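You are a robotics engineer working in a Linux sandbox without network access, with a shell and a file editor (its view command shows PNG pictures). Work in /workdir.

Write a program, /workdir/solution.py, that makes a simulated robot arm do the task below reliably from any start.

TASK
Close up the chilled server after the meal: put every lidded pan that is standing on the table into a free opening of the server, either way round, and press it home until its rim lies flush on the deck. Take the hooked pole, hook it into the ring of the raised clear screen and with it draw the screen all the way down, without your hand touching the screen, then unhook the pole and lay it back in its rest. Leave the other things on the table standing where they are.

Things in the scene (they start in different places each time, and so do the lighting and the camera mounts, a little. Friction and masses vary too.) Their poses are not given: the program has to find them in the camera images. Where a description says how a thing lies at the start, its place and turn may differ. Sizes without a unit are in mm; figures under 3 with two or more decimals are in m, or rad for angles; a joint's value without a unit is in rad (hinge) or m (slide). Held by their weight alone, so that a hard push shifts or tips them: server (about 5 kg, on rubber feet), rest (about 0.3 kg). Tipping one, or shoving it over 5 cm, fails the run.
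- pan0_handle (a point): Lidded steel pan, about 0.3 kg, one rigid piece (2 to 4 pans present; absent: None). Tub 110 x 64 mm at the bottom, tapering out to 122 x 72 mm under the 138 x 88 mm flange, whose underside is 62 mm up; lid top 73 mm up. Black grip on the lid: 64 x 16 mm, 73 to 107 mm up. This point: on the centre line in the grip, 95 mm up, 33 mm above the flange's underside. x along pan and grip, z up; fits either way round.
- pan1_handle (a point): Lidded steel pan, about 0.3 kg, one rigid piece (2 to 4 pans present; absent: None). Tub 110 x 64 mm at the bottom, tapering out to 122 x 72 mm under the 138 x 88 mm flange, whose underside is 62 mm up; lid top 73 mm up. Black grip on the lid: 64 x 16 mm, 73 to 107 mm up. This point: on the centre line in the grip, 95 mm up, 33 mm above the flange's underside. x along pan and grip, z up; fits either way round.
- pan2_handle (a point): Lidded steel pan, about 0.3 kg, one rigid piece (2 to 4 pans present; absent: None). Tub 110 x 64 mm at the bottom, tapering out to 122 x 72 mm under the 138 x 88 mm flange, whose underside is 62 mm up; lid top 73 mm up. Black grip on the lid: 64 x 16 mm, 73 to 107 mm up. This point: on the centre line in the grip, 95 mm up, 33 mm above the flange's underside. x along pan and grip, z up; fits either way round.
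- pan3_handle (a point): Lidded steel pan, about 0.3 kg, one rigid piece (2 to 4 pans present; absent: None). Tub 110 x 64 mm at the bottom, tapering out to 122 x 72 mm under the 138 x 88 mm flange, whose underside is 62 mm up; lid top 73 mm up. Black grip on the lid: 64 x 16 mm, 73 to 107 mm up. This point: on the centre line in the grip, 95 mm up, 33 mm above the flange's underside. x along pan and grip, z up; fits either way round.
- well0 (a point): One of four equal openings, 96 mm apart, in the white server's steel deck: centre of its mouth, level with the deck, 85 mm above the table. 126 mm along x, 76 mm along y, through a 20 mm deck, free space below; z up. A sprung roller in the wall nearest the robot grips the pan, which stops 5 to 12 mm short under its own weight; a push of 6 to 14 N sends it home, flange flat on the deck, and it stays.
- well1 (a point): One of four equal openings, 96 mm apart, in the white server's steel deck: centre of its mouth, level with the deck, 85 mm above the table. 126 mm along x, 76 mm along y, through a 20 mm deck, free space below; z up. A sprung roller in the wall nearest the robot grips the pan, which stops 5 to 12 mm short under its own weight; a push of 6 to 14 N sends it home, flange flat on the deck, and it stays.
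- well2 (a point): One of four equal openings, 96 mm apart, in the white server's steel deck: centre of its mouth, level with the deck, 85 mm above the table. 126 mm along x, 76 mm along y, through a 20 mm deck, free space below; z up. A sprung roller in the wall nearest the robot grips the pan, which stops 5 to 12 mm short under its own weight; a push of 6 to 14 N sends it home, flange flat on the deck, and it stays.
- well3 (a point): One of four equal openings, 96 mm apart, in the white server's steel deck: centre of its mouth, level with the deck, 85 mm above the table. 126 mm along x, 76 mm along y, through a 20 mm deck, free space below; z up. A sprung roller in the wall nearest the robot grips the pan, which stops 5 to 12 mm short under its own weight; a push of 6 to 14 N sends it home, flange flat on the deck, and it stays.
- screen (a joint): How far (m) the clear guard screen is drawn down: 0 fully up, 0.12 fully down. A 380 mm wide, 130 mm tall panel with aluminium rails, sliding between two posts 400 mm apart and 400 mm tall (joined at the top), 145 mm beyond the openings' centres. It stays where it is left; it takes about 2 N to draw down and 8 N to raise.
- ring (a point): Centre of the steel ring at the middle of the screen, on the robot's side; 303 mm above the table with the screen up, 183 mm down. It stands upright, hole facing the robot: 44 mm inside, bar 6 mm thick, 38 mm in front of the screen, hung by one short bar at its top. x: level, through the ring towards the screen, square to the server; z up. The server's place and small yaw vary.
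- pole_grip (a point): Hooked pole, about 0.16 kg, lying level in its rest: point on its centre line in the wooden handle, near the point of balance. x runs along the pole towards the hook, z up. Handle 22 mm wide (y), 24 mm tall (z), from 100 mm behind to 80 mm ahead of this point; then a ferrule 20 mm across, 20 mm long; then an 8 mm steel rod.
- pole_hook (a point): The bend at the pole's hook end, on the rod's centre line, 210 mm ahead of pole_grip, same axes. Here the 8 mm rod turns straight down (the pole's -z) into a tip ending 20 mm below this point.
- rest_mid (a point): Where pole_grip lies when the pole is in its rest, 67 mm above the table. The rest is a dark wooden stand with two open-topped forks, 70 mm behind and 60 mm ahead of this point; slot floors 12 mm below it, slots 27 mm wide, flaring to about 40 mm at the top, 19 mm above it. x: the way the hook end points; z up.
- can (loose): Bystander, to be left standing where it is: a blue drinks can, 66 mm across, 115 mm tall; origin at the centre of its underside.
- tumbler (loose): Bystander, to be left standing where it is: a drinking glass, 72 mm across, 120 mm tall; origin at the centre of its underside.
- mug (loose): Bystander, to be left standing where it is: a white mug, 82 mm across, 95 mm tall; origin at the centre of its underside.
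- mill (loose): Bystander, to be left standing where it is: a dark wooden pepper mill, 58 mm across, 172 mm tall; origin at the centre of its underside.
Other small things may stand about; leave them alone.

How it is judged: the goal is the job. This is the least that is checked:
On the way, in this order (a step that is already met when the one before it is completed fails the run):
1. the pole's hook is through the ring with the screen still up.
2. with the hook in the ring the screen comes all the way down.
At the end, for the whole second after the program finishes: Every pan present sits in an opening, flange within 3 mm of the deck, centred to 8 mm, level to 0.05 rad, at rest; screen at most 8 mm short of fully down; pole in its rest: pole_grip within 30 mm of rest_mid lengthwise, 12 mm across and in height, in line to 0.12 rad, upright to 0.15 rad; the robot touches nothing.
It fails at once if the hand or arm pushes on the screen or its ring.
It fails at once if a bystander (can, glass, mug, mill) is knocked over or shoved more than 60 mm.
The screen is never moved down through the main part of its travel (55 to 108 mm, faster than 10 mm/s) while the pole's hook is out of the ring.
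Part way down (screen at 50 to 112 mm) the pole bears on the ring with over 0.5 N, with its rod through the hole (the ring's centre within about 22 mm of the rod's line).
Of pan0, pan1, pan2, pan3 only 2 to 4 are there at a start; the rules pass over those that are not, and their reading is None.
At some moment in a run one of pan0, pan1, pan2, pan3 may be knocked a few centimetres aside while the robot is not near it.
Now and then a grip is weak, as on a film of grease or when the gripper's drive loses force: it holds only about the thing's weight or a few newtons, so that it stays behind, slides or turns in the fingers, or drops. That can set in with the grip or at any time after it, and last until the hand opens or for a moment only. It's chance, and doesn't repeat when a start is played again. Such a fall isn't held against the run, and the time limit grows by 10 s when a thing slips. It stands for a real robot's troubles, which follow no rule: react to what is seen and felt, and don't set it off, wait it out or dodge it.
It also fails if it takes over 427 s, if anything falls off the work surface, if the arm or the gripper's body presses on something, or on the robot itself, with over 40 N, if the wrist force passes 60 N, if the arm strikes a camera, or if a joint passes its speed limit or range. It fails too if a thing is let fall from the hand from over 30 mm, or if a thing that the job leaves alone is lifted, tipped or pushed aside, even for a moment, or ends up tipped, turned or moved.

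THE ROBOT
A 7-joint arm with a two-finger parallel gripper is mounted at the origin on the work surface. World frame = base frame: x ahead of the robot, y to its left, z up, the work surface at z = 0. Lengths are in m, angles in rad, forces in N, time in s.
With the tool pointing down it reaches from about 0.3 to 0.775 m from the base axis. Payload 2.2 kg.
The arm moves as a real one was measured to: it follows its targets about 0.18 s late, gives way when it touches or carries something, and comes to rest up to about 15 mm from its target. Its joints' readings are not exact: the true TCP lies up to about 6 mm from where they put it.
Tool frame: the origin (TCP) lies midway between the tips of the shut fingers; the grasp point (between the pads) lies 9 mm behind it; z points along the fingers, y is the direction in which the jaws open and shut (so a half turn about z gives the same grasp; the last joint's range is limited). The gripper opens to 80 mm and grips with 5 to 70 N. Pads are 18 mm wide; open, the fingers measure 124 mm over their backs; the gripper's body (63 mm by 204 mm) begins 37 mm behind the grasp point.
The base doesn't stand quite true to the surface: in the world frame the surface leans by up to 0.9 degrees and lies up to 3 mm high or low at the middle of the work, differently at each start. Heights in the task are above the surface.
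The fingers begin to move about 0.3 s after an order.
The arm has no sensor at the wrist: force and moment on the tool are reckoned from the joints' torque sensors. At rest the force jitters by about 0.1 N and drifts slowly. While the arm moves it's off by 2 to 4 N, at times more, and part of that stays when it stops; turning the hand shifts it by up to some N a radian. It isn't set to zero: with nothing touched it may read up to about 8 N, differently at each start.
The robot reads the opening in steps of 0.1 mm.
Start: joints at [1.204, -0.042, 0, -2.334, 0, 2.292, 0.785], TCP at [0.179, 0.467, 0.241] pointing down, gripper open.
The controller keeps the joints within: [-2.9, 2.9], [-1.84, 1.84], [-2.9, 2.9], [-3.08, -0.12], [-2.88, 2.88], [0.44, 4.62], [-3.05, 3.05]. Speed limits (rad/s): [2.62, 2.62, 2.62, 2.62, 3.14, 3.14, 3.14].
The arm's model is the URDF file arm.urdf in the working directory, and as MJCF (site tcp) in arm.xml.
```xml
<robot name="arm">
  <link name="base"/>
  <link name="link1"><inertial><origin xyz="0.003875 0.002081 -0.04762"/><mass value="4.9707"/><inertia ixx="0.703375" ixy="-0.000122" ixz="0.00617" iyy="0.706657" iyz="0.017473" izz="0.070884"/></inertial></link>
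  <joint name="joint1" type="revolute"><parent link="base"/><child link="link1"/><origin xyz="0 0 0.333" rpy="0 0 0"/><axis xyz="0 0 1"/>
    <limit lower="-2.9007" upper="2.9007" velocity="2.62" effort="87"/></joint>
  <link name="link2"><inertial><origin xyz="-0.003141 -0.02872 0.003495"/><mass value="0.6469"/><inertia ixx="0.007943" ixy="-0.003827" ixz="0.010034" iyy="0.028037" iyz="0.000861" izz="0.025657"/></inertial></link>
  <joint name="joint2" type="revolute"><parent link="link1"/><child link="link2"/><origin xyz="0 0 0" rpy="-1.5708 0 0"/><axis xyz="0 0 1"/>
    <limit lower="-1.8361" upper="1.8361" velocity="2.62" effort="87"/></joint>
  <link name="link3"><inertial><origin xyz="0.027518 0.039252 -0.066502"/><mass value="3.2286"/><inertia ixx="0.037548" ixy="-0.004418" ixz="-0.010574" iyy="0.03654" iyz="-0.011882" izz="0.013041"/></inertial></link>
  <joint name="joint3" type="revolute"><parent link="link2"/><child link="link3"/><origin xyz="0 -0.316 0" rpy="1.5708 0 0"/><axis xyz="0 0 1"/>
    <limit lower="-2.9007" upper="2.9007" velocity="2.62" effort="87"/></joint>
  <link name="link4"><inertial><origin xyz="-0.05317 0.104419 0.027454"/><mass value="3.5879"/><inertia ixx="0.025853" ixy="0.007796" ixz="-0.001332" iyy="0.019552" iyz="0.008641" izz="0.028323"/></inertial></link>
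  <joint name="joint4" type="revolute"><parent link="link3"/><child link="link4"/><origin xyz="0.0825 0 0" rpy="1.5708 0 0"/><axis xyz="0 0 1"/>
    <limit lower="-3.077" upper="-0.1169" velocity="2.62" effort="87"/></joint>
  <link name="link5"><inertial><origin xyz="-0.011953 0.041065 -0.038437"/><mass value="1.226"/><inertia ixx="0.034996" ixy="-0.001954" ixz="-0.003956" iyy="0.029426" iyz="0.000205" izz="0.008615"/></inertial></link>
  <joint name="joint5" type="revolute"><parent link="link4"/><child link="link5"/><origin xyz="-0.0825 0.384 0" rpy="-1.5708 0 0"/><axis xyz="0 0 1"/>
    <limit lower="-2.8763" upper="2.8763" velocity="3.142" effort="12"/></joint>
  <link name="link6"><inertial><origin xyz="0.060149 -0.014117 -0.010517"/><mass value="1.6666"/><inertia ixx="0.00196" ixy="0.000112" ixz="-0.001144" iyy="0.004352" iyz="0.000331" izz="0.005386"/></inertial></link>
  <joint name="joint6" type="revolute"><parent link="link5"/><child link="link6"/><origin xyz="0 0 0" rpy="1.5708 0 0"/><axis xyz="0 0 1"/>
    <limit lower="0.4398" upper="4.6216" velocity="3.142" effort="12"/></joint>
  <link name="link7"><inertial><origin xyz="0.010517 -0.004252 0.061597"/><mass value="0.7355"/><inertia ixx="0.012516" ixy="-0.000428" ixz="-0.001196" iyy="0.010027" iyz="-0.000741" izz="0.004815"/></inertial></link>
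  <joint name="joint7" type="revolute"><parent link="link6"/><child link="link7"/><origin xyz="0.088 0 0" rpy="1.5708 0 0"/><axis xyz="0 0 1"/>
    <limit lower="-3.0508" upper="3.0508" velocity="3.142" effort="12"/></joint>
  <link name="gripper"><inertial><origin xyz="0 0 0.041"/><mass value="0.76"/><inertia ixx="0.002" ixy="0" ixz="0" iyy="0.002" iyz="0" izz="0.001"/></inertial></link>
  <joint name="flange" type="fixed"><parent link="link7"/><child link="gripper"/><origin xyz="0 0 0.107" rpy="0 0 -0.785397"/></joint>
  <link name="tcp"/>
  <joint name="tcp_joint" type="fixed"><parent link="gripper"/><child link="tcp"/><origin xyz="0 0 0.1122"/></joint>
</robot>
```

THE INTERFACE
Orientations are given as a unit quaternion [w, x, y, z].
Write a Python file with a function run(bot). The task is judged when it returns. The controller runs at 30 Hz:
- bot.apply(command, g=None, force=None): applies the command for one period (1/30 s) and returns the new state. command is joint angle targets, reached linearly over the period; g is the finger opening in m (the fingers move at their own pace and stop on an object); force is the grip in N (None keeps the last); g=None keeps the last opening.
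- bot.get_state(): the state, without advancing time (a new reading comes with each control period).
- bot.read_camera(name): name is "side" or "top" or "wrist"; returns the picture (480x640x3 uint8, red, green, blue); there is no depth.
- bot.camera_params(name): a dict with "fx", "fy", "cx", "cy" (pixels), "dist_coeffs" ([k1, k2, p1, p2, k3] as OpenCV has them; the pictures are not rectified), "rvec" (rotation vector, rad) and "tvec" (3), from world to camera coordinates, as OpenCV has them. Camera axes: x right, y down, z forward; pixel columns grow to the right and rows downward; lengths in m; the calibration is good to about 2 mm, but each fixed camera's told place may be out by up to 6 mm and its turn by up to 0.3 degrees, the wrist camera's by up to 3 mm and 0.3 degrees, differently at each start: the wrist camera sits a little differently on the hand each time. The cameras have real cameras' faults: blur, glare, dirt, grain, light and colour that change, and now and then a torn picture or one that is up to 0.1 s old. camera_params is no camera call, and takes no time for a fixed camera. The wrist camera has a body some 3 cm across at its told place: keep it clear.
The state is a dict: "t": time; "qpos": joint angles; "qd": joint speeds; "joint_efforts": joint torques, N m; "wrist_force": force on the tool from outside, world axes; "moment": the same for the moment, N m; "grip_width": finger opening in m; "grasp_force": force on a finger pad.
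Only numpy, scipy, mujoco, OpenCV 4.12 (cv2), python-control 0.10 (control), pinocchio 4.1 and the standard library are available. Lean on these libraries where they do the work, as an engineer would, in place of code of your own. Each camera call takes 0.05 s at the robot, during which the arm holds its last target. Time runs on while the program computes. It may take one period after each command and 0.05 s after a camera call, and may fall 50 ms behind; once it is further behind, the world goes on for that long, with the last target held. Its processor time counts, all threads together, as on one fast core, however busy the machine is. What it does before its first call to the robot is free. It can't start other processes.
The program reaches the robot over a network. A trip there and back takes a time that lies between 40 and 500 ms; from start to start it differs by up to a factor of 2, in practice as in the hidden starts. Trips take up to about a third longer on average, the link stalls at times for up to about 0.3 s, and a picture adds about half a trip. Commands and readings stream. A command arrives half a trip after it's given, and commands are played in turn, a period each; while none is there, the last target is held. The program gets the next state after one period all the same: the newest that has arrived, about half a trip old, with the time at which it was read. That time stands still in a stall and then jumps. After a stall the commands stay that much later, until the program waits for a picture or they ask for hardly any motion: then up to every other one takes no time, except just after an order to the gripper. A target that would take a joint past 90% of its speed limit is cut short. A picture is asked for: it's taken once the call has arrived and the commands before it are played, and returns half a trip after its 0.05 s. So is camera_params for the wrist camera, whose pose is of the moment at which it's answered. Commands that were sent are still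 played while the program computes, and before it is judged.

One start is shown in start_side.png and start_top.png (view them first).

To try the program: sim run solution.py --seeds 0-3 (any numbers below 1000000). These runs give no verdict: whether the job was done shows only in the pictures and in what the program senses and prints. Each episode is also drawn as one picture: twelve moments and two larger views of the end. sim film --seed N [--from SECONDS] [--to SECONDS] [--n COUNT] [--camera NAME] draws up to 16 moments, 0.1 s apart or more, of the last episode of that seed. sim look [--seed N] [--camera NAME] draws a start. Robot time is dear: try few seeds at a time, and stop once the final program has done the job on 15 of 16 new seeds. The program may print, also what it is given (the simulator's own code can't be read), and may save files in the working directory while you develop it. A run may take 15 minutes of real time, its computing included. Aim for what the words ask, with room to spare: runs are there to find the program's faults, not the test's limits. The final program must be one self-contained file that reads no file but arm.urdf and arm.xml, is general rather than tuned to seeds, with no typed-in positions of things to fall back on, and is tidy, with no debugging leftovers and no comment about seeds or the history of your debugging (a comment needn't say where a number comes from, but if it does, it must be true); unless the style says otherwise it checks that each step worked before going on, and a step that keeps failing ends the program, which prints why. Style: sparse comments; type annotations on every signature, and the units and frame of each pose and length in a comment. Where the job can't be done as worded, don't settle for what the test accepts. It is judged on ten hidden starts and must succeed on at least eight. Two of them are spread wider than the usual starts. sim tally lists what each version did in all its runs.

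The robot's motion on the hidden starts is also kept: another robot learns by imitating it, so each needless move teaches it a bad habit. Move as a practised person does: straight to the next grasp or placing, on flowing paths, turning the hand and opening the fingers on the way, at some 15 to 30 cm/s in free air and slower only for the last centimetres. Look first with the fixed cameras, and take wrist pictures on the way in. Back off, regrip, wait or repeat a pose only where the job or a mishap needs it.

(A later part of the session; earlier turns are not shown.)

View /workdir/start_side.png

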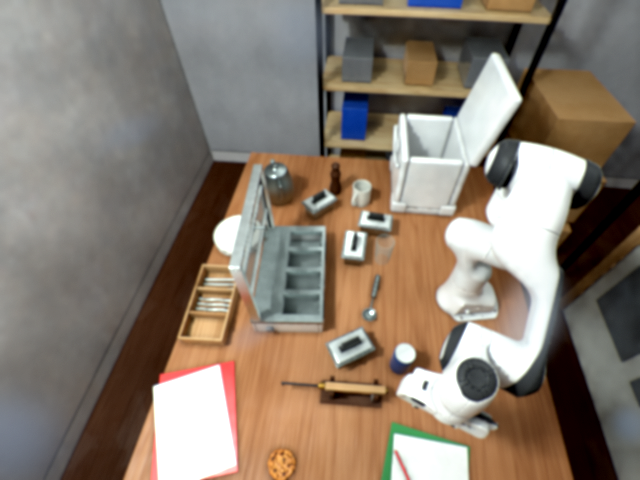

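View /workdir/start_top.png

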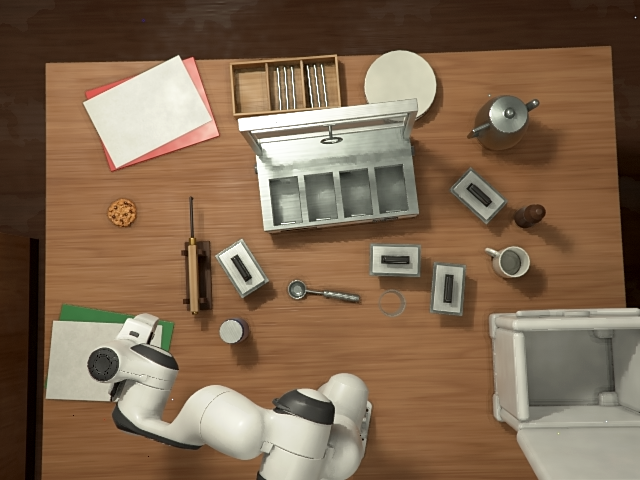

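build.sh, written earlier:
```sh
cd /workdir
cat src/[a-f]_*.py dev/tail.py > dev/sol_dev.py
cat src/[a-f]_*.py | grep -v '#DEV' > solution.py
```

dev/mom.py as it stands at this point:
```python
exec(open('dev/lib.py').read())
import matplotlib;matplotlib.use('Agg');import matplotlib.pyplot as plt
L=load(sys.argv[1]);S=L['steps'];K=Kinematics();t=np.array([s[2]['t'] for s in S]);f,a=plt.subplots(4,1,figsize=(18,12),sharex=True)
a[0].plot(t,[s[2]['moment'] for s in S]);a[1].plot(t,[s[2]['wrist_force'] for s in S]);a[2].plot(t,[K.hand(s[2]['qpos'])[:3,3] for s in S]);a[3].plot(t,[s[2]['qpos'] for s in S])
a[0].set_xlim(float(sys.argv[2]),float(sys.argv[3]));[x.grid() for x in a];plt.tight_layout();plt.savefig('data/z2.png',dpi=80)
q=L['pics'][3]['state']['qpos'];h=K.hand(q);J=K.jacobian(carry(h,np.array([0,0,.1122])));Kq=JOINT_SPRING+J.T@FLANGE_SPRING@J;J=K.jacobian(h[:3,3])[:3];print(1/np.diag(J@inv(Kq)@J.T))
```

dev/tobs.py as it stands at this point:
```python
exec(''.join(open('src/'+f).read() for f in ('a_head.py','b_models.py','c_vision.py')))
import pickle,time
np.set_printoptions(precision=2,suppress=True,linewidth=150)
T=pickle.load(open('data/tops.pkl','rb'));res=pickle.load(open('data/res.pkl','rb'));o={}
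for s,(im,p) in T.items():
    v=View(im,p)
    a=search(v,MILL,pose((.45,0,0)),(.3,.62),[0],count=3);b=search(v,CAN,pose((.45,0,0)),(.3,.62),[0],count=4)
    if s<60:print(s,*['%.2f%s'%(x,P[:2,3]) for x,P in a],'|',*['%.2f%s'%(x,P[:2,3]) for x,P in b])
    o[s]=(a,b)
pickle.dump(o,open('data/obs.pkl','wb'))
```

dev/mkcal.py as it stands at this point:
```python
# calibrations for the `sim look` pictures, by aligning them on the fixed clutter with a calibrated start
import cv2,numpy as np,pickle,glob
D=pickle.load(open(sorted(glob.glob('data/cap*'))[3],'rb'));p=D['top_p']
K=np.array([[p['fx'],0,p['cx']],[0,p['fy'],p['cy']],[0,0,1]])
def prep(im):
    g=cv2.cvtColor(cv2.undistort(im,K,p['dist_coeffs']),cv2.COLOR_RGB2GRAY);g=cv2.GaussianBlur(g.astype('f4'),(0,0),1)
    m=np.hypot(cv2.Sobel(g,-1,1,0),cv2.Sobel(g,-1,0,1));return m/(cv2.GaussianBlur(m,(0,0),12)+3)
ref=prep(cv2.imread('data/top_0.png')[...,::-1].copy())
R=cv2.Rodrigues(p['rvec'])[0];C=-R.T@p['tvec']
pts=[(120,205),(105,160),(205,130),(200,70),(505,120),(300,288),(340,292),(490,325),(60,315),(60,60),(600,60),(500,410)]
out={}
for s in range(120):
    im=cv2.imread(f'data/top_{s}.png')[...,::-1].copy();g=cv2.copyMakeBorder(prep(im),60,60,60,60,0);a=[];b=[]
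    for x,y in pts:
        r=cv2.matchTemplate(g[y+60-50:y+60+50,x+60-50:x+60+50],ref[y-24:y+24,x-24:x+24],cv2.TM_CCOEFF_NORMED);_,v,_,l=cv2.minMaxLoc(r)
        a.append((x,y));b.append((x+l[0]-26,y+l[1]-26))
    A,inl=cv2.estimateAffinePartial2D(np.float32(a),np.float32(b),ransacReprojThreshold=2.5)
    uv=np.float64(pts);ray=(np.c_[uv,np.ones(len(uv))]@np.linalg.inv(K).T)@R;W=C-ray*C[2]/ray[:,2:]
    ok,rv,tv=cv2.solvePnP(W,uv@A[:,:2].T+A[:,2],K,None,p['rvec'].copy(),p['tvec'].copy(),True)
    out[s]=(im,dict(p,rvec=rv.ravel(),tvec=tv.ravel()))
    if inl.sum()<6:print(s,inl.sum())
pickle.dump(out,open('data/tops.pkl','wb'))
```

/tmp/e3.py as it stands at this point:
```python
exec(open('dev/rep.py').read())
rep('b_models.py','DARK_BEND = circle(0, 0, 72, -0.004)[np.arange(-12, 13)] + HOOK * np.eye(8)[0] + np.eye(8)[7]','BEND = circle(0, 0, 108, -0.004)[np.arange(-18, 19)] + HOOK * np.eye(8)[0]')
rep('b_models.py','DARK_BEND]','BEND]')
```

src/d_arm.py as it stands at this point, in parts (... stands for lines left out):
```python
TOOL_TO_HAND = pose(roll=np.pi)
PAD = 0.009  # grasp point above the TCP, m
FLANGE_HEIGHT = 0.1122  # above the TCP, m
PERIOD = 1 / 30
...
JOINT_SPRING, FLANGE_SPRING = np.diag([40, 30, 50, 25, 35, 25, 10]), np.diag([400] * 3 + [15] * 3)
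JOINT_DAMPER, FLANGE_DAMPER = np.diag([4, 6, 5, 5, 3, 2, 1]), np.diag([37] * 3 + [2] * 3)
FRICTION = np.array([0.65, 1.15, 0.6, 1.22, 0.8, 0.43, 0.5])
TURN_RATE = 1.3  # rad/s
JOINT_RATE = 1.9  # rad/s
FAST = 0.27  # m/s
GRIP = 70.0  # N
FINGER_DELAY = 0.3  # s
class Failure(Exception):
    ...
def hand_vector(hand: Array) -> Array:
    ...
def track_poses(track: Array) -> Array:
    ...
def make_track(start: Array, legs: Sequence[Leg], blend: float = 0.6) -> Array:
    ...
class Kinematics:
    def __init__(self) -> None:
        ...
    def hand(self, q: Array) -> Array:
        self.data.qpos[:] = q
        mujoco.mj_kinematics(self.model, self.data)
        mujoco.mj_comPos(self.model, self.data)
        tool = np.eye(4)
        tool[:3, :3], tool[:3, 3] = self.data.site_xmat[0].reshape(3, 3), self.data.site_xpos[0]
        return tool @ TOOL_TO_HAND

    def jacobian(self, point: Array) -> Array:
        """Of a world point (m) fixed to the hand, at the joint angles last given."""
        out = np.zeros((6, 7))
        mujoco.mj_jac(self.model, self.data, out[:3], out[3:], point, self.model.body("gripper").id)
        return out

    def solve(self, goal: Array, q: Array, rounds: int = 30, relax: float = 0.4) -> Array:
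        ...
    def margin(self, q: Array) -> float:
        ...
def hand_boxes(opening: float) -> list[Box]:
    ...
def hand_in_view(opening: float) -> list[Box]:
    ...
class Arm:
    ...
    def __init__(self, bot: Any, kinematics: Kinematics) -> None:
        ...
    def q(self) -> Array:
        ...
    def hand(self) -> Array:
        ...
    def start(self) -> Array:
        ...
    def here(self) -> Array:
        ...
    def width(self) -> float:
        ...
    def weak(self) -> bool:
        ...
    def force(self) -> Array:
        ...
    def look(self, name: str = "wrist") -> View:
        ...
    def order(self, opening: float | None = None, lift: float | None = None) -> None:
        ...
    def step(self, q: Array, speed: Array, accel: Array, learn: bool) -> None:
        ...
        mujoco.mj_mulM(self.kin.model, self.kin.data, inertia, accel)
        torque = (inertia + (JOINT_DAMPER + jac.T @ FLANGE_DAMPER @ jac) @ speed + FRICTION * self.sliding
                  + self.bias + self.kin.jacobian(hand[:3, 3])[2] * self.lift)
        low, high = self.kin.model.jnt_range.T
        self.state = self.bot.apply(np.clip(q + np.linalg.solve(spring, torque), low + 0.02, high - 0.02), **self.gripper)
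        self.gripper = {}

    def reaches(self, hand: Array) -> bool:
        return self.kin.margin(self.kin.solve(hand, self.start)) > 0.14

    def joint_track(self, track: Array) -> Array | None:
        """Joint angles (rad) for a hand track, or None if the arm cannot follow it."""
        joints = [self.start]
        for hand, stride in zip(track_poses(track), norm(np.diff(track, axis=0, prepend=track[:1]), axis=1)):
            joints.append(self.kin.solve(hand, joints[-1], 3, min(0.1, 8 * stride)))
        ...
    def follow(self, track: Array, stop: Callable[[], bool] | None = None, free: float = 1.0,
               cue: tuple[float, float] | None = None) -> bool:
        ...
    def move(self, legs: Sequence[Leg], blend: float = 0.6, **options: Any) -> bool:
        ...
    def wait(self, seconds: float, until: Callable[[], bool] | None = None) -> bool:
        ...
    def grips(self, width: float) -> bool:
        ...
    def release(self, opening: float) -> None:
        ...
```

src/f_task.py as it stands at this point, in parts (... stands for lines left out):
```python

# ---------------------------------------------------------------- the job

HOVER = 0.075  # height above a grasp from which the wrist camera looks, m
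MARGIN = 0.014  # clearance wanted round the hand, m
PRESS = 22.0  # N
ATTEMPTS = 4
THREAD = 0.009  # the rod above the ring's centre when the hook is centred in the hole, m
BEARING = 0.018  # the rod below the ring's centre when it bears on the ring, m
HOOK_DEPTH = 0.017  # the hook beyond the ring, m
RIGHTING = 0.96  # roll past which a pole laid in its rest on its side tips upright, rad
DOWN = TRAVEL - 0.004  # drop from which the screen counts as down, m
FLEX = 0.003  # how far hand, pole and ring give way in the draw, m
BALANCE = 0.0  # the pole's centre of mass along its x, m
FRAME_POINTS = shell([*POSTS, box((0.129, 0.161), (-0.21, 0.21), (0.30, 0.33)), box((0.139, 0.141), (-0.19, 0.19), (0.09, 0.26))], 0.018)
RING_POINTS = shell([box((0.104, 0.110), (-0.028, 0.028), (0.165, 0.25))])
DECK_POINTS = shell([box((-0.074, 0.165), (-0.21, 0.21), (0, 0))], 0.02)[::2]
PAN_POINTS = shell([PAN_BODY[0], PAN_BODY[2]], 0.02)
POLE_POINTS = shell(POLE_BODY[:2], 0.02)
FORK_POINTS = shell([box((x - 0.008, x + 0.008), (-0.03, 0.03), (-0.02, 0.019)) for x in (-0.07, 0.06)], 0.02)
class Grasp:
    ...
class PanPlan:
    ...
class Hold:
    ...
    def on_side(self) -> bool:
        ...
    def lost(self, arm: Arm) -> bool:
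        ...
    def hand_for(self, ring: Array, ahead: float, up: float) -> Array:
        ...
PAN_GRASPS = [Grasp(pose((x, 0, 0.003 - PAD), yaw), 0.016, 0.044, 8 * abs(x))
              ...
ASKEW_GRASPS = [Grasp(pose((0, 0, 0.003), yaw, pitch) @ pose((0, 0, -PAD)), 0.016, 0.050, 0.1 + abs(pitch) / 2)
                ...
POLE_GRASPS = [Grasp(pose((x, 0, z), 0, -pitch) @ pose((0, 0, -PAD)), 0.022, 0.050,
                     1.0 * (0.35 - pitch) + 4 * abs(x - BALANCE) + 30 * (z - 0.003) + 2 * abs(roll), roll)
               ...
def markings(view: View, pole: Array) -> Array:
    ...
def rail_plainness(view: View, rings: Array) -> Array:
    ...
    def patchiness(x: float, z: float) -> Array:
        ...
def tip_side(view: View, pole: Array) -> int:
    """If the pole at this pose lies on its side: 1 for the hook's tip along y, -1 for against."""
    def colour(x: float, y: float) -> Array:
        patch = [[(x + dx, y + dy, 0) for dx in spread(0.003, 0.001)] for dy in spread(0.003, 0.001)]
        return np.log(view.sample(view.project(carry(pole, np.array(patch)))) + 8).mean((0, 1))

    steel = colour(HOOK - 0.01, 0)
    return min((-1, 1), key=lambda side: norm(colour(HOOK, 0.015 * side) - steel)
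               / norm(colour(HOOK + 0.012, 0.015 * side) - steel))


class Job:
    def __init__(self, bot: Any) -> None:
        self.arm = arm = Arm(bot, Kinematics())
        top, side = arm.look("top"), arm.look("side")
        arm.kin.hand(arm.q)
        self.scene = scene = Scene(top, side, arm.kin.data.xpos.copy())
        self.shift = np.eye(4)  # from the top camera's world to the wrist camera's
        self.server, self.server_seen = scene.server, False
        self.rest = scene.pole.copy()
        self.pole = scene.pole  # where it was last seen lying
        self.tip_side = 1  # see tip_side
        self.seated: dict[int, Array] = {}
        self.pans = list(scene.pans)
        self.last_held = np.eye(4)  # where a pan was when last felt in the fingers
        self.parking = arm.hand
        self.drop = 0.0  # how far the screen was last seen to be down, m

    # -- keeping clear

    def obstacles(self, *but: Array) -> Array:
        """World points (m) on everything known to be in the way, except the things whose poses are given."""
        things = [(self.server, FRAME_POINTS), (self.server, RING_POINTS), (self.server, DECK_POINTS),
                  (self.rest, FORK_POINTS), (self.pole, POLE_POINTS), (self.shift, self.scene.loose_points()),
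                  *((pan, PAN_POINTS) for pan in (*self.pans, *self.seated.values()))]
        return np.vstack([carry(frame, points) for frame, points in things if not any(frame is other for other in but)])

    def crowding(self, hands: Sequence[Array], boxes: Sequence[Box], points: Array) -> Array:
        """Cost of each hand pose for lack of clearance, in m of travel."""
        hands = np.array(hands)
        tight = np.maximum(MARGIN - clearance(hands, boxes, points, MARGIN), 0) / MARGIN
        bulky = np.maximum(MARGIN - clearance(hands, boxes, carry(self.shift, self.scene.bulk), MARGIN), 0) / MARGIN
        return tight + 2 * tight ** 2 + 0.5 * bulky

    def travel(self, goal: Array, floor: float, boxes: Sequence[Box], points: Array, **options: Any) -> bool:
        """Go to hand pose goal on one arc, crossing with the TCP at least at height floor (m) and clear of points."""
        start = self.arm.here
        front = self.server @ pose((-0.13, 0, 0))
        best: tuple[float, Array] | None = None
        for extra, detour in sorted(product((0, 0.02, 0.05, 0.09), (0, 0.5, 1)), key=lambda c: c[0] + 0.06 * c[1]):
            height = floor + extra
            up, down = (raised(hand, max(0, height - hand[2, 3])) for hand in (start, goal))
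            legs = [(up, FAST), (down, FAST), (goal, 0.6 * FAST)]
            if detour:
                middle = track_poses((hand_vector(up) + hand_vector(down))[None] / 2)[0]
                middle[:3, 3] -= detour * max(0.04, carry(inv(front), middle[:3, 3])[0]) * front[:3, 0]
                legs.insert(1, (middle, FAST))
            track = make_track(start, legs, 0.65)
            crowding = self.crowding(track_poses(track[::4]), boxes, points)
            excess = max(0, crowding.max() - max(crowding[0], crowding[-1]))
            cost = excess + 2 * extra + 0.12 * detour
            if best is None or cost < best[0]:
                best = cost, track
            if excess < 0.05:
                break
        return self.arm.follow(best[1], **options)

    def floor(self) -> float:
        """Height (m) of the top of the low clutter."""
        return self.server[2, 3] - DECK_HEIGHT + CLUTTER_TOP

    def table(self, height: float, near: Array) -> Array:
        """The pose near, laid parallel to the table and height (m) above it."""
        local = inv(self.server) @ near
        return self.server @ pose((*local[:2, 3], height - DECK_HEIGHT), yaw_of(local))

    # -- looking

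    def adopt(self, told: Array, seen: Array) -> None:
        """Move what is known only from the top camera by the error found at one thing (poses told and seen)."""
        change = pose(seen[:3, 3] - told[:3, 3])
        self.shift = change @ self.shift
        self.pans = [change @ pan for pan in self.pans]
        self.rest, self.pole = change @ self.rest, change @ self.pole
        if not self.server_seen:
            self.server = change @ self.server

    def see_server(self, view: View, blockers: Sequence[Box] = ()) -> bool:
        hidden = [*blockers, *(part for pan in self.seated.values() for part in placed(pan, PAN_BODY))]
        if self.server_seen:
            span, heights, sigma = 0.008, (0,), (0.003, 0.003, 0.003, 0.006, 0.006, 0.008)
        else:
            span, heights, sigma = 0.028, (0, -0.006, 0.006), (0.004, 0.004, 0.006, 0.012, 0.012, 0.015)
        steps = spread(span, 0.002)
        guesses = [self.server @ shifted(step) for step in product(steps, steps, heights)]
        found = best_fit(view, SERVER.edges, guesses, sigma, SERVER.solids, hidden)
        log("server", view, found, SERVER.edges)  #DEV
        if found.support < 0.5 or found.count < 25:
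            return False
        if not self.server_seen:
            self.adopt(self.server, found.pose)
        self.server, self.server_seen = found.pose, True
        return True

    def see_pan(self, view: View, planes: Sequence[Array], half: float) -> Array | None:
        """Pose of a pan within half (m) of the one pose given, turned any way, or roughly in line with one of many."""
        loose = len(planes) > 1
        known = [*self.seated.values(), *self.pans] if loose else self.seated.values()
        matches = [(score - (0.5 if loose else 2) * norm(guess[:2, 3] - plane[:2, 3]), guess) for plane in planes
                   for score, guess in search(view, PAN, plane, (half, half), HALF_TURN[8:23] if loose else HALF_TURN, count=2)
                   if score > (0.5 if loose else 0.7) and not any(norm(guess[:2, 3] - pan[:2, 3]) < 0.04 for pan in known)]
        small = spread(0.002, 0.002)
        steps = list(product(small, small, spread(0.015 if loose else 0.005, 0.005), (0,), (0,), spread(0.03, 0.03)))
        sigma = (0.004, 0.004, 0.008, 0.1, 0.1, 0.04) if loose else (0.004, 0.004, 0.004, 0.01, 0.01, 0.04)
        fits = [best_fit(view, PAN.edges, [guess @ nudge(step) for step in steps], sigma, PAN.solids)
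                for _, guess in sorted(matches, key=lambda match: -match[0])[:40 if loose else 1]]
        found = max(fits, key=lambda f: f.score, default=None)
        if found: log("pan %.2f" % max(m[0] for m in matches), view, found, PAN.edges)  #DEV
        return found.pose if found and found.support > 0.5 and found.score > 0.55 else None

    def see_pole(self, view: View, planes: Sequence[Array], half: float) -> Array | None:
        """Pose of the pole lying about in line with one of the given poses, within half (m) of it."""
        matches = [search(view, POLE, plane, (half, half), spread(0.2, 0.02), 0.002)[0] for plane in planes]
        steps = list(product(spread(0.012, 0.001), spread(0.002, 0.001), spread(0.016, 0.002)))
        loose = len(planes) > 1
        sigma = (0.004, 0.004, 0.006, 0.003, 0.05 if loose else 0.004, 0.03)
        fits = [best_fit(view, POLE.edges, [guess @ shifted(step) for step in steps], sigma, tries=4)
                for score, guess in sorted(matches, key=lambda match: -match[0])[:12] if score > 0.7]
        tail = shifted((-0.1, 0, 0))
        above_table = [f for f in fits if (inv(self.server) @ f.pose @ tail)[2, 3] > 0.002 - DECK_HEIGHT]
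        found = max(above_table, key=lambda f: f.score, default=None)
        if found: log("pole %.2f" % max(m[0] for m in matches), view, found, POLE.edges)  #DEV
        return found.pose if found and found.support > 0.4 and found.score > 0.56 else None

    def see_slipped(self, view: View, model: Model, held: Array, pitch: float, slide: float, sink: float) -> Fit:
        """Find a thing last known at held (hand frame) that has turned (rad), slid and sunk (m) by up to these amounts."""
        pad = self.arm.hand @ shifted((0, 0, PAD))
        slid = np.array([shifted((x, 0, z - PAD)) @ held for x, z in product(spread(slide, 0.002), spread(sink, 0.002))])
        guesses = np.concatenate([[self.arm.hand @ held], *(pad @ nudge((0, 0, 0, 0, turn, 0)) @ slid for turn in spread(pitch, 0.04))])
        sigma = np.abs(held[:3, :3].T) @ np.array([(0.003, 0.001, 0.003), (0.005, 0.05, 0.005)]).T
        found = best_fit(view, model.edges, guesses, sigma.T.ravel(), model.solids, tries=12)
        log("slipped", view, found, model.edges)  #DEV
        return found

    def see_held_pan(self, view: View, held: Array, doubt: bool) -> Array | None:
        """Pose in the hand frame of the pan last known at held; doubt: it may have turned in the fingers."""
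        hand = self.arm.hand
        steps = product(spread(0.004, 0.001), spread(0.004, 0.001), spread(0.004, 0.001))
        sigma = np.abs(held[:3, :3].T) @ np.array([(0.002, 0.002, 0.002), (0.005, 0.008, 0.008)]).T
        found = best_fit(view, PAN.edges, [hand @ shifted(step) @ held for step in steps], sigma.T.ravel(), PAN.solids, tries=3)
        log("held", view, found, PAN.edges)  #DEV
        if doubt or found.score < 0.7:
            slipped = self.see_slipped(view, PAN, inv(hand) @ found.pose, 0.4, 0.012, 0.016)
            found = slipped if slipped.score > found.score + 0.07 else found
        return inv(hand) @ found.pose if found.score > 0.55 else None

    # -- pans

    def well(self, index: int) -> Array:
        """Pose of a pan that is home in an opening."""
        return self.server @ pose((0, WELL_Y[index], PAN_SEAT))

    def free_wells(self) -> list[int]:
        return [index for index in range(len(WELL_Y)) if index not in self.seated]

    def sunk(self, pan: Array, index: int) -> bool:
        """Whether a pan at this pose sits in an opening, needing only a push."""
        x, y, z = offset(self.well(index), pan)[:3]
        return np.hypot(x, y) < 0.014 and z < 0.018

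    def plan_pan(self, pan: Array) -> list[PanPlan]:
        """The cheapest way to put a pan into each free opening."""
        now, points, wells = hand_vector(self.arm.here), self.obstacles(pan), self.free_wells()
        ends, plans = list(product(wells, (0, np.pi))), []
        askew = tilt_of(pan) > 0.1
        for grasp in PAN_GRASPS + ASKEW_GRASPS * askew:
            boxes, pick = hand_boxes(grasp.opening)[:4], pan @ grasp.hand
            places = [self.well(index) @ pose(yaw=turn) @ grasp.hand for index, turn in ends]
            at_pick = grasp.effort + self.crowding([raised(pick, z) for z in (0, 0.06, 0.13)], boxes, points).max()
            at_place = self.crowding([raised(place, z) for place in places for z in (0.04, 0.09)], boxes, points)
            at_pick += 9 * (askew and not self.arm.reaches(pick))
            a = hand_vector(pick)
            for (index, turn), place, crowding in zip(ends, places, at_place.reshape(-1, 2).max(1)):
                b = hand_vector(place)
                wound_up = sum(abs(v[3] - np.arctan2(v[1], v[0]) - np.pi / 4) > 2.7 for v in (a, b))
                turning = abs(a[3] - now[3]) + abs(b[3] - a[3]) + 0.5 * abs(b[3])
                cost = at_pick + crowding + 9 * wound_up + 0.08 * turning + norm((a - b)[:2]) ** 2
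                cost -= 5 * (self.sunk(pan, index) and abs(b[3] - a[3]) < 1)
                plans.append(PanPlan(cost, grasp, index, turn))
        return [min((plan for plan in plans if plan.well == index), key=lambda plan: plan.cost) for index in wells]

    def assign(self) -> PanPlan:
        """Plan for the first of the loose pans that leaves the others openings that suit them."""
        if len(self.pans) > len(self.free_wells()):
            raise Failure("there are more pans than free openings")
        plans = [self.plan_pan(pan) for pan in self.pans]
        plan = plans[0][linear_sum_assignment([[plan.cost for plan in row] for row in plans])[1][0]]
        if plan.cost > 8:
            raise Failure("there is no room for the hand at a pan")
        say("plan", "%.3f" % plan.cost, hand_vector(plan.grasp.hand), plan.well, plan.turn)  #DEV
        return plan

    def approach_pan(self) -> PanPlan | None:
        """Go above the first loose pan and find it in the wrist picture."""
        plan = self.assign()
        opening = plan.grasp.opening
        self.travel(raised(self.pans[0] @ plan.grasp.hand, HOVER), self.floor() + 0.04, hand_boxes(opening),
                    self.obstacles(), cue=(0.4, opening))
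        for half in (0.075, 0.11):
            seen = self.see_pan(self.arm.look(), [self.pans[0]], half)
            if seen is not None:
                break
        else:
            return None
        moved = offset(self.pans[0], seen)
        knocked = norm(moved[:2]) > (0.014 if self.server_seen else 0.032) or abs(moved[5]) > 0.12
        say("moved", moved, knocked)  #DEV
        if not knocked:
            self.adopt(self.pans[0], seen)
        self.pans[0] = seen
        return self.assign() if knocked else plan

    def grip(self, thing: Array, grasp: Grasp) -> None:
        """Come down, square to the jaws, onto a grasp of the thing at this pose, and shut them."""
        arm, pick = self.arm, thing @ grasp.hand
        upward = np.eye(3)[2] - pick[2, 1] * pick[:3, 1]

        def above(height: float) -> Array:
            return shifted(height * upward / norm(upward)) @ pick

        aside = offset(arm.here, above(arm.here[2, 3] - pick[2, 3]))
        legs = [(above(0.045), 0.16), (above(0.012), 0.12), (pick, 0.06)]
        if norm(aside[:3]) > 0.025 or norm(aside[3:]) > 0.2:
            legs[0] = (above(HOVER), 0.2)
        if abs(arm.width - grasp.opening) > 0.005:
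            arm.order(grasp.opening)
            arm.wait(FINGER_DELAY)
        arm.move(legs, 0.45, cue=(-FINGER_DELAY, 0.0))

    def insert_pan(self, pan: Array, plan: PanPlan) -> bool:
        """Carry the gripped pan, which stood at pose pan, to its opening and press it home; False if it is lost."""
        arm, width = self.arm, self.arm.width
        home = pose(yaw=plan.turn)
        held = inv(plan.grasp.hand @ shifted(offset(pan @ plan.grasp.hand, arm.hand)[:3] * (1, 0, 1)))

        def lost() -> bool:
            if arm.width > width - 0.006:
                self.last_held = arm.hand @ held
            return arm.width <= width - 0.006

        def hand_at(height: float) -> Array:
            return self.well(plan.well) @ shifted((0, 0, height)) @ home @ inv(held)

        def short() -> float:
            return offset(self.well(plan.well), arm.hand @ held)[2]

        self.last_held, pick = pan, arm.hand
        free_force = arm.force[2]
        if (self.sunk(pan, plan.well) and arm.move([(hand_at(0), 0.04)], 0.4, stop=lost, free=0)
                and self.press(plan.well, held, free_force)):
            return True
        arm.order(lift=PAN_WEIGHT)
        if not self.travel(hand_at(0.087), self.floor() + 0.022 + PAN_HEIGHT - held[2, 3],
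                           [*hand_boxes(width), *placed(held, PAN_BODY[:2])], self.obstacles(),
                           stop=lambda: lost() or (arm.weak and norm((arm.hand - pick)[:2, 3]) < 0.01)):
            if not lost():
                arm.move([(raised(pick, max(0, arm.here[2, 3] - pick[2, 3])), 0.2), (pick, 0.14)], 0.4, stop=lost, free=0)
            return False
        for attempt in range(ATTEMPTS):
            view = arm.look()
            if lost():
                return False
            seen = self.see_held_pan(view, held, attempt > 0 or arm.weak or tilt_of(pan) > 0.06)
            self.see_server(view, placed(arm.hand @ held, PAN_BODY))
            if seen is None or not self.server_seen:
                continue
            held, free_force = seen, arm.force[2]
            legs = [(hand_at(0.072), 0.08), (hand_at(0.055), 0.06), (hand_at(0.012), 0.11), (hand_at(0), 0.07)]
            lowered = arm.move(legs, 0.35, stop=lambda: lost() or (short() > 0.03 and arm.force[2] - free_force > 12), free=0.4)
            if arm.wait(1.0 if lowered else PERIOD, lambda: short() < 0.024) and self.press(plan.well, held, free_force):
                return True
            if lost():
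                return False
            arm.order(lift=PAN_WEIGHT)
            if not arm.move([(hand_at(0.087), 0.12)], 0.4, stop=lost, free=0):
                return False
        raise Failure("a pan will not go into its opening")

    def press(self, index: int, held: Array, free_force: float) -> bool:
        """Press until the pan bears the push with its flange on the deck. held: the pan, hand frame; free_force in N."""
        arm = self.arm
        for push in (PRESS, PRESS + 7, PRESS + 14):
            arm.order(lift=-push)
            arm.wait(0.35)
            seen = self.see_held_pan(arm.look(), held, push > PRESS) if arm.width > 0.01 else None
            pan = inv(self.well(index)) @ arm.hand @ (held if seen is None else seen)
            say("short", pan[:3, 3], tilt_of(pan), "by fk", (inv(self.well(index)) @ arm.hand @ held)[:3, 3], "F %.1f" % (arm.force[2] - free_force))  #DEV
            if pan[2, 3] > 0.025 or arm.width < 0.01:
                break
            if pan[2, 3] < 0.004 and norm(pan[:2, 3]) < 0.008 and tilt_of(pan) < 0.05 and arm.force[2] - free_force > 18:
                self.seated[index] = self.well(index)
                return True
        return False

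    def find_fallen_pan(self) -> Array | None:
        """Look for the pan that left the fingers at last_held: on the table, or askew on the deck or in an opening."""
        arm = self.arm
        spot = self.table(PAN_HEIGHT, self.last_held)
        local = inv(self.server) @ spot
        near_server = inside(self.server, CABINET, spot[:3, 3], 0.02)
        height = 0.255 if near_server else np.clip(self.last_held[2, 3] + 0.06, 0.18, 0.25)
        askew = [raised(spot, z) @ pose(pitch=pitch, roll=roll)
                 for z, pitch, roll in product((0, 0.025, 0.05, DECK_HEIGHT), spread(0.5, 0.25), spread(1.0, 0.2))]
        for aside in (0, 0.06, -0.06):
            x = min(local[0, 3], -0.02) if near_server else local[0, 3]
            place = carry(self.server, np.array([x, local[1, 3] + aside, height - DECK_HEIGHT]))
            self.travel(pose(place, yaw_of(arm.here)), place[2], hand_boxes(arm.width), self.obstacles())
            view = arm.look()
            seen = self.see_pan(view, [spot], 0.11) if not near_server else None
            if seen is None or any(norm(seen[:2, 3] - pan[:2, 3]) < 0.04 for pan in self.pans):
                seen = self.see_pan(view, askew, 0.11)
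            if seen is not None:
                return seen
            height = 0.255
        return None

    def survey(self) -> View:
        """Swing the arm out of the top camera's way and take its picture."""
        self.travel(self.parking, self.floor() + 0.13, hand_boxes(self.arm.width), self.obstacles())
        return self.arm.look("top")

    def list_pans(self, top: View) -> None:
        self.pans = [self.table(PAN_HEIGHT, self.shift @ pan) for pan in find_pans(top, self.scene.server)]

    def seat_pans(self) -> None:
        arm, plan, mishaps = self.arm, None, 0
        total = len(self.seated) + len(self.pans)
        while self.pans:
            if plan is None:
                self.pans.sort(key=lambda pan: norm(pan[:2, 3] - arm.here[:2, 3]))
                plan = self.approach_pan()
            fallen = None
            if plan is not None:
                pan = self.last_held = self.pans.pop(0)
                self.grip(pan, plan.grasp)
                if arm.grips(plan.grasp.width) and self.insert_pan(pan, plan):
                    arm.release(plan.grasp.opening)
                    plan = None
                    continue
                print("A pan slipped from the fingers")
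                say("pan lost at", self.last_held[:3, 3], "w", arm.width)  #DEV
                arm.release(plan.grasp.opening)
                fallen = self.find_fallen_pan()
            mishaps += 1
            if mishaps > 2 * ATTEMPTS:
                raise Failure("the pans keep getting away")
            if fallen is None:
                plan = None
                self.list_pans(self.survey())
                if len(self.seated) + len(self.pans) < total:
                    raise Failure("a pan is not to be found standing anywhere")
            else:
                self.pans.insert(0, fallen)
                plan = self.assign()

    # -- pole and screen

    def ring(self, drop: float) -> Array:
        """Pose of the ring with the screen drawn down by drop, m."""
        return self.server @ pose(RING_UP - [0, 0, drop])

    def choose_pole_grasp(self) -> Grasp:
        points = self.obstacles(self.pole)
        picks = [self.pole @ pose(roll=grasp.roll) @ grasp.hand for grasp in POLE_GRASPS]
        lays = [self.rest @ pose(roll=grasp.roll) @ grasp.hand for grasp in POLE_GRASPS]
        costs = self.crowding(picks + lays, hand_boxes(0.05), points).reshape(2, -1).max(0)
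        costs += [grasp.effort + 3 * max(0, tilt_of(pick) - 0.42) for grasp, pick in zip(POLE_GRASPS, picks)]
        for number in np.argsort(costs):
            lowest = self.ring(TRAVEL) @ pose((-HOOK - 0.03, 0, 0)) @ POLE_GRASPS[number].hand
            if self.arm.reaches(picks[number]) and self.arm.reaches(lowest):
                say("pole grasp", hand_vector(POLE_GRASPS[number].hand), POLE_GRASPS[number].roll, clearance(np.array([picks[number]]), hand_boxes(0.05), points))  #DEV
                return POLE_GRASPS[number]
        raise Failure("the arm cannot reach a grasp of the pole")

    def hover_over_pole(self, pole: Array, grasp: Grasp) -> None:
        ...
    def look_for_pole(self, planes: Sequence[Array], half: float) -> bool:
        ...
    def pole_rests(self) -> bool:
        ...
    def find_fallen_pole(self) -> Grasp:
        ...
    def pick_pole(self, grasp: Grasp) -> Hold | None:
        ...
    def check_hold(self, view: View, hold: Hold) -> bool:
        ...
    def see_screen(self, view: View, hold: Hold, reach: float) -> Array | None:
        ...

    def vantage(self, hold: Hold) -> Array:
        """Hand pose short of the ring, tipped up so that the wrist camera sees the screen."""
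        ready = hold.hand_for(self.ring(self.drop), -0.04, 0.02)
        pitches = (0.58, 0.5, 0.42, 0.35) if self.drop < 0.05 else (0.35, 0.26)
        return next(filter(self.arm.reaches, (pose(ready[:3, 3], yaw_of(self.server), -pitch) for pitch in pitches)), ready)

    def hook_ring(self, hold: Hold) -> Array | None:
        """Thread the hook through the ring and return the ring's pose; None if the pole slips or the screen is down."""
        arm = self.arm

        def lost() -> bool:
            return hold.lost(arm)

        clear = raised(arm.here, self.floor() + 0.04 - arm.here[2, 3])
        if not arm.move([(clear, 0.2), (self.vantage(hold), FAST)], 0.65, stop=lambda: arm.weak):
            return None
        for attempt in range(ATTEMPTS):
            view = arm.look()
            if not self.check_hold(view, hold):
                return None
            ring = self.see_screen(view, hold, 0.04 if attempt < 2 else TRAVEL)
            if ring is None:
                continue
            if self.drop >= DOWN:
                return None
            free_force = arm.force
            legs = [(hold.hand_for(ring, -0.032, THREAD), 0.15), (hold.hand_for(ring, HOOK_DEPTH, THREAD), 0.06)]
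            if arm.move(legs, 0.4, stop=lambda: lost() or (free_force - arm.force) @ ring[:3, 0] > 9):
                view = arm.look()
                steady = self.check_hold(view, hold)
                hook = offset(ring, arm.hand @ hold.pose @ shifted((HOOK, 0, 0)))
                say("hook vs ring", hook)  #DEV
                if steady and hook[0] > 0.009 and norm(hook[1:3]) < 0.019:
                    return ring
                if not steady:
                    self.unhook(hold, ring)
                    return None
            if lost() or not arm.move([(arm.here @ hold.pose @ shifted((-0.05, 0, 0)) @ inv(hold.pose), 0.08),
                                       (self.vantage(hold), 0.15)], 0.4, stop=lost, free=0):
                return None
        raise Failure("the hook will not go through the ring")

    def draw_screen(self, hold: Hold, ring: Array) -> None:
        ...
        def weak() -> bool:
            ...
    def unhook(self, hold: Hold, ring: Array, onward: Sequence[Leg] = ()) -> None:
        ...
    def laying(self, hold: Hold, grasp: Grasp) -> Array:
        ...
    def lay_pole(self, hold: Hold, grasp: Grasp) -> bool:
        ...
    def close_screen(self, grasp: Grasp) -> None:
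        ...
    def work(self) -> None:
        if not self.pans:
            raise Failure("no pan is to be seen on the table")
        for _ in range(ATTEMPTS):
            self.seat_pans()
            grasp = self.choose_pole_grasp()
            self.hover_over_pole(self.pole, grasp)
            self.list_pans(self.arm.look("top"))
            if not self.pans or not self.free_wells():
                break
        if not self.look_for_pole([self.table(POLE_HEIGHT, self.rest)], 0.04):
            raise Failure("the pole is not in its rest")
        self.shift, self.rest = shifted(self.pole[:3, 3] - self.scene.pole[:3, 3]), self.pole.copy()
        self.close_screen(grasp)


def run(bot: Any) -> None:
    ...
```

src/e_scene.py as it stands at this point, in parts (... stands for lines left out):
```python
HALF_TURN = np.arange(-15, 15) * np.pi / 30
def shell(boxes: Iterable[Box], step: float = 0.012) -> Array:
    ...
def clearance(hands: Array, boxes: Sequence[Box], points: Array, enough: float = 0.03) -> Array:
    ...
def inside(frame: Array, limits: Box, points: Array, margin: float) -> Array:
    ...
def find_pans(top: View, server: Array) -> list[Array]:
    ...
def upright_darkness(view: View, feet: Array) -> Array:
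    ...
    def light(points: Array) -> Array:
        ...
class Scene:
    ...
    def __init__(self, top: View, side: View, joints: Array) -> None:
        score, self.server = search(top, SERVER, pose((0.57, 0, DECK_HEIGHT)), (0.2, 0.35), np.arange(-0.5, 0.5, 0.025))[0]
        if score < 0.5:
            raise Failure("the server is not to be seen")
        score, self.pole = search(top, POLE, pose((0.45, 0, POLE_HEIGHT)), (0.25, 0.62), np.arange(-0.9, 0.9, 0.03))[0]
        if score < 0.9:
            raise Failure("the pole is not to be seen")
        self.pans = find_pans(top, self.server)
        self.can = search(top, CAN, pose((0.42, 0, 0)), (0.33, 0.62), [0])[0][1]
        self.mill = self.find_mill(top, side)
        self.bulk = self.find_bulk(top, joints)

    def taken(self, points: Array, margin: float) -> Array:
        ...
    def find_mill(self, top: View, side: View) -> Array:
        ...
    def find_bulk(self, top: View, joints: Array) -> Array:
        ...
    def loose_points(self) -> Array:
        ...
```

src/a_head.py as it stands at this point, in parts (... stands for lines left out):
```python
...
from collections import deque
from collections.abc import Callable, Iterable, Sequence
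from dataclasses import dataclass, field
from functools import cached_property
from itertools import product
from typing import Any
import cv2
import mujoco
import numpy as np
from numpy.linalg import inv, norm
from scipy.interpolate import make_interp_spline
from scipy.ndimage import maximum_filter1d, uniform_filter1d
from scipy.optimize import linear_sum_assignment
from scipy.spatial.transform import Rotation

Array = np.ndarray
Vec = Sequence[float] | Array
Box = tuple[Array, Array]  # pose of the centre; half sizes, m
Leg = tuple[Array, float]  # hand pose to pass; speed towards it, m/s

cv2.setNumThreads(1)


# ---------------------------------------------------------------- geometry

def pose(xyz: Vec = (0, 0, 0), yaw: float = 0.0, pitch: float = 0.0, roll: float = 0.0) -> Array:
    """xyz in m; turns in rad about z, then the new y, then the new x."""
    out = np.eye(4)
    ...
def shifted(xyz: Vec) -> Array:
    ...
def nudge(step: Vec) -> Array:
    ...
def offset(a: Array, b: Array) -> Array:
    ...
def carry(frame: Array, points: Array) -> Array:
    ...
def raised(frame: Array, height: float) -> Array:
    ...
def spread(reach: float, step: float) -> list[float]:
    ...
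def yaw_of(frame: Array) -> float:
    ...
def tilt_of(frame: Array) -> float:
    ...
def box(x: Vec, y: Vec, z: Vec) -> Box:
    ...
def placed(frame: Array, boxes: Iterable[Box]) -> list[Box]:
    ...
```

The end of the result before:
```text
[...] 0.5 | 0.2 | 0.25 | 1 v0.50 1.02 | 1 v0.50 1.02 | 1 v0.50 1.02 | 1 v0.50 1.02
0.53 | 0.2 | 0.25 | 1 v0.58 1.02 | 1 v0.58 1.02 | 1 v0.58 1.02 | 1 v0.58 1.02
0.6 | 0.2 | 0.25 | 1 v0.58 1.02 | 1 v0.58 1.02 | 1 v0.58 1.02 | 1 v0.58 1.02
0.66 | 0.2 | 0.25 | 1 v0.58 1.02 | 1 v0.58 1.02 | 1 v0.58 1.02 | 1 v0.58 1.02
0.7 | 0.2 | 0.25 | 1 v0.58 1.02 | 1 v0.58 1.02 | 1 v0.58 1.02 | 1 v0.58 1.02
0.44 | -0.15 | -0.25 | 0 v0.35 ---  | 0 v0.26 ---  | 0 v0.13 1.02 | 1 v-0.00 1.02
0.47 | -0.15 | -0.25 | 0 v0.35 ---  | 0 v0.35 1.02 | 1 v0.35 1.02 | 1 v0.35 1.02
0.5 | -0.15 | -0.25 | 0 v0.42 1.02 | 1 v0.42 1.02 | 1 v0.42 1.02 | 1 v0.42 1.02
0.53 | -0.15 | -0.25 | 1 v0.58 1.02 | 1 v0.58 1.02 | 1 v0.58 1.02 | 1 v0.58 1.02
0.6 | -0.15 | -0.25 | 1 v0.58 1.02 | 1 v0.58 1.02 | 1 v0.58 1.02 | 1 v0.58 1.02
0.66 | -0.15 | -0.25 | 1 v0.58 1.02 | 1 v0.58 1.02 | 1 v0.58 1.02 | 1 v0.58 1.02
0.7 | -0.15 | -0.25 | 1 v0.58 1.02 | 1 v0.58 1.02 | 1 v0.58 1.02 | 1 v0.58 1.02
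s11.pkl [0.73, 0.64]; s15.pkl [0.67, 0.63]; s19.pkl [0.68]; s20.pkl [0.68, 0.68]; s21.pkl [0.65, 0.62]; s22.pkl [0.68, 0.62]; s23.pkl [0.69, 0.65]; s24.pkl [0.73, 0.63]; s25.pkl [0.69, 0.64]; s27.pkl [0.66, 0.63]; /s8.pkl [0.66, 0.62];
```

```bash
cd /workdir && python - <<'E'
exec(open('dev/lib.py').read())
T=pickle.load(open('data/tops.pkl','rb'));print(type(T[0]), [type(x) for x in T[0]] if not isinstance(T[0],dict) else T[0].keys())
P=load(20)['pics'][0]['params'];o=[]
for s in T:
    im=cv2.imread(f'data/top_{s}.png')[...,::-1];v=View(im,P)
    a=search(v, SERVER, pose((0.57, 0, DECK_HEIGHT)), (0.2, 0.35), np.arange(-0.5, 0.5, 0.025))[0][1]
    b=search(v, POLE, pose((0.45, 0, POLE_HEIGHT)), (0.25, 0.62), np.arange(-0.9, 0.9, 0.03))[0][1]
    o.append([*a[:2,3],yaw_of(a),*b[:2,3],yaw_of(b)])
o=np.array(o);print(np.percentile(o,[0,2,10,50,90,98,100],axis=0));i=np.argsort(np.hypot(o[:,0],o[:,1]));print(np.c_[i,o[i]][:10]);i=np.argsort(np.hypot(o[:,3],o[:,4]));print(np.c_[i,o[i]][:5])
E
```

```text
<class 'tuple'> [<class 'numpy.ndarray'>, <class 'dict'>]
[[ 0.4725 -0.1325 -0.125   0.3075  0.2025  0.    ]
 [ 0.5063 -0.094  -0.1     0.3275  0.2404  0.    ]
 [ 0.5523 -0.06   -0.0775  0.345   0.2843  0.03  ]
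 [ 0.585   0.      0.      0.3875  0.3387  0.15  ]
 [ 0.6075  0.048   0.075   0.4428  0.4153  0.3   ]
 [ 0.6165  0.0815  0.125   0.46    0.4378  0.3486]
 [ 0.6175  0.1425  0.125   0.505   0.45    0.36  ]]
[[ 71.       0.4725   0.015    0.05     0.36     0.3625   0.21  ]
 [ 54.       0.5025   0.0175   0.025    0.395    0.405    0.33  ]
 [109.       0.5125  -0.0475  -0.05     0.36     0.2375   0.18  ]
 [ 19.       0.495    0.1425  -0.075    0.37     0.445    0.12  ]
 [ 99.       0.5175   0.0625   0.075    0.355    0.3325   0.15  ]
 [ 85.       0.5275  -0.05     0.025    0.3275   0.29     0.06  ]
 [ 69.       0.54     0.0275   0.05     0.455    0.35     0.    ]
 [ 33.       0.54     0.06     0.025    0.3825   0.3475   0.18  ]
 [103.       0.5375   0.09     0.1      0.43     0.355    0.27  ]
 [  9.       0.5475   0.0475   0.075    0.3675   0.43     0.    ]]
[[ 35.       0.565    0.0125   0.1      0.335    0.25     0.3   ]
 [ 40.       0.5575   0.01    -0.075    0.34     0.245    0.21  ]
 [ 11.       0.56    -0.0925  -0.075    0.3725   0.2025   0.33  ]
 [109.       0.5125  -0.0475  -0.05     0.36     0.2375   0.18  ]
 [ 85.       0.5275  -0.05     0.025    0.3275   0.29     0.06  ]]
```

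```bash
cd /workdir && cat > /tmp/e9.py <<'E'
exec(open('dev/rep.py').read())
rep('d_arm.py','''    def reaches(self, hand: Array) -> bool:
        return self.kin.margin(self.kin.solve(hand, self.start)) > 0.14
''','''    def reaches(self, hand: Array, margin: float = 0.14) -> bool:
        """Whether a hand pose leaves every joint margin (rad) from its limits."""
        return self.kin.margin(self.kin.solve(hand, self.start)) > margin

    def row_of(self, hand: Array, point: Array) -> float:
        """The row of the wrist picture in which a world point (m) would appear from a hand pose."""
        _, y, z = carry(inv(hand @ self.mount), point)
        return self.wrist_lens["cy"] + self.wrist_lens["fy"] * y / z
''')
between('f_task.py','''        pitches = (0.58''','    def hook_ring','''        rail = carry(self.ring(self.drop), np.array([0.043, 0, -0.083]))
        pitches = (0.58, 0.5, 0.42, 0.35, 0.26) if self.drop < 0.05 else (0.35, 0.26, 0.13)
        hands = (raised(pose(ready[:3, 3], yaw_of(self.server), -pitch), up) for up, pitch in product(np.arange(0, 0.13, 0.03), pitches))
        return next((hand for hand in hands if self.arm.row_of(hand, rail) > 15 and self.arm.reaches(hand)), ready)

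''')
rep('f_task.py','''        for number in np.argsort(costs):
''','''        for margin, number in product((0.14, 0.06), np.argsort(costs)):
''')
rep('f_task.py','if self.arm.reaches(picks[number]) and self.arm.reaches(lowest):','if costs[number] < 8 and self.arm.reaches(picks[number], margin) and self.arm.reaches(lowest, margin):')
rep('f_task.py','"the arm cannot reach a grasp of the pole"','"there is no grasp of the pole that is clear and within reach"')
# survey
rep('f_task.py','''        top, side = arm.look("top"), arm.look("side")
        arm.kin.hand(arm.q)
        self.scene = scene = Scene(top, side, arm.kin.data.xpos.copy())
''','''        self.scene = scene = read_scene(arm)
''')
open('src/e_scene.py','a').write('''

def read_scene(arm: Arm) -> Scene:
    """Look with the fixed cameras, and again if a picture is of no use."""
    for attempts_left in reversed(range(ATTEMPTS)):
        try:
            return Scene(arm.look("top"), arm.look("side"), arm.kin.links(arm.q))
        except Failure:
            if not attempts_left:
                raise
''')
rep('d_arm.py','''    def jacobian(self''','''    def links(self, q: Array) -> Array:
        """Origins (m) of the arm's links at joint angles q (rad)."""
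        self.hand(q)
        return self.data.xpos.copy()

    def jacobian(self''')
rep('e_scene.py','''        self.can = search''','''        if not self.pans:
            raise Failure("no pan is to be seen on the table")
        self.can = search''')
rep('f_task.py','''        if not self.pans:
            raise Failure("no pan is to be seen on the table")
''','')
rep('f_task.py','ATTEMPTS = 4\n','')
rep('a_head.py','\ncv2.setNum','\nATTEMPTS = 4\n\ncv2.setNum')
between('f_task.py','    def seat_pans','    # -- pole and','''    def seat_pans(self) -> None:
        arm, plan, mishaps = self.arm, None, 0
        while self.pans:
            if plan is None:
                self.pans.sort(key=lambda pan: norm(pan[:2, 3] - arm.here[:2, 3]))
                plan = self.approach_pan()
            total, fallen = len(self.pans), None
            if plan is not None:
                pan = self.last_held = self.pans.pop(0)
                self.grip(pan, plan.grasp)
                seated = arm.grips(plan.grasp.width) and self.insert_pan(pan, plan)
                arm.release(plan.grasp.opening)
                if seated:
                    plan = None
                    continue
                print("A pan was not held firmly")
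                say("pan lost at", self.last_held[:3, 3], "w", arm.width)  #DEV
                fallen = self.find_fallen_pan()
            mishaps += 1
            if mishaps > 2 * ATTEMPTS:
                raise Failure("the pans keep getting away")
            if fallen is not None:
                self.pans.insert(0, fallen)
                plan = self.assign()
                continue
            self.list_pans(self.survey())
            if plan is not None and len(self.pans) < total:
                raise Failure("a pan has fallen and is not to be found standing anywhere")
            plan = None

''')
E
python /tmp/e9.py; sh build.sh; python - <<'E'
exec(open('/workdir/dev/lib.py').read())
T=pickle.load(open('data/tops.pkl','rb'));o=[]
for s,(im,P) in T.items():
    v=View(im,P)
    a=search(v, SERVER, pose((0.57, 0, DECK_HEIGHT)), (0.2, 0.35), np.arange(-0.5, 0.5, 0.025))[0][1]
    b=search(v, POLE, pose((0.45, 0, POLE_HEIGHT)), (0.25, 0.62), np.arange(-0.9, 0.9, 0.03))[0][1]
    r=[norm(p[:2,3]) for p in find_pans(v,a)]
    o.append([s,*a[:2,3],yaw_of(a),*b[:2,3],yaw_of(b),len(r),min(r),max(r),norm(a[:2,3]),norm(b[:2,3])])
o=np.array(o)
for c in (10,11,8):print(o[np.argsort(o[:,c])][:4])
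for c in (10,9):print(o[np.argsort(-o[:,c])][:3])
E
```

```text
[[ 71.       0.4825   0.055    0.025    0.375    0.4075   0.18     2.       0.4756   0.7126   0.4856   0.5538]
 [ 54.       0.505    0.0375   0.       0.405    0.43     0.33     2.       0.4845   0.6345   0.5064   0.5907]
 [109.       0.5175  -0.035   -0.05     0.36     0.245    0.18     2.       0.4706   0.674    0.5187   0.4355]
 [ 99.       0.53     0.075    0.1      0.365    0.3425   0.15     2.       0.515    0.6999   0.5353   0.5005]]
[[109.       0.5175  -0.035   -0.05     0.36     0.245    0.18     2.       0.4706   0.674    0.5187   0.4355]
 [ 35.       0.5875   0.04     0.075    0.3675   0.2825   0.27     3.       0.4272   0.6625   0.5889   0.4635]
 [ 26.       0.5825   0.065    0.025    0.37     0.285    0.18     4.       0.4343   0.6462   0.5861   0.467 ]
 [ 40.       0.5875   0.05    -0.1      0.375    0.29     0.21     4.       0.4404   0.6216   0.5896   0.4741]]
[[105.       0.595    0.0075   0.       0.3375   0.3525   0.21     3.       0.4216   0.6294   0.595    0.488 ]
 [ 83.       0.605    0.04    -0.025    0.4125   0.4325   0.06     3.       0.4224   0.7049   0.6063   0.5977]
 [ 80.       0.6     -0.0625   0.025    0.3925   0.4425   0.27     4.       0.4225   0.5862   0.6032   0.5915]
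 [ 81.       0.6      0.015    0.025    0.42     0.4025   0.09     3.       0.4227   0.6487   0.6002   0.5817]]
[[  4.       0.62     0.04    -0.1      0.4      0.37     0.3      4.       0.4457   0.7033   0.6213   0.5449]
 [ 98.       0.6175   0.06    -0.05     0.4      0.365    0.09     4.       0.4323   0.6642   0.6204   0.5415]
 [108.       0.615    0.075   -0.025    0.38     0.3675   0.15     4.       0.432    0.687    0.6196   0.5286]]
[[52.      0.605   0.025  -0.1     0.475   0.37    0.09    4.      0.44    0.7184  0.6055  0.6021]
 [74.      0.6175  0.0325  0.025   0.4925  0.3075  0.33    4.      0.4252  0.7164  0.6184  0.5806]
 [64.      0.5775  0.0575 -0.025   0.3425  0.35    0.06    3.      0.4493  0.7161  0.5804  0.4897]]
```

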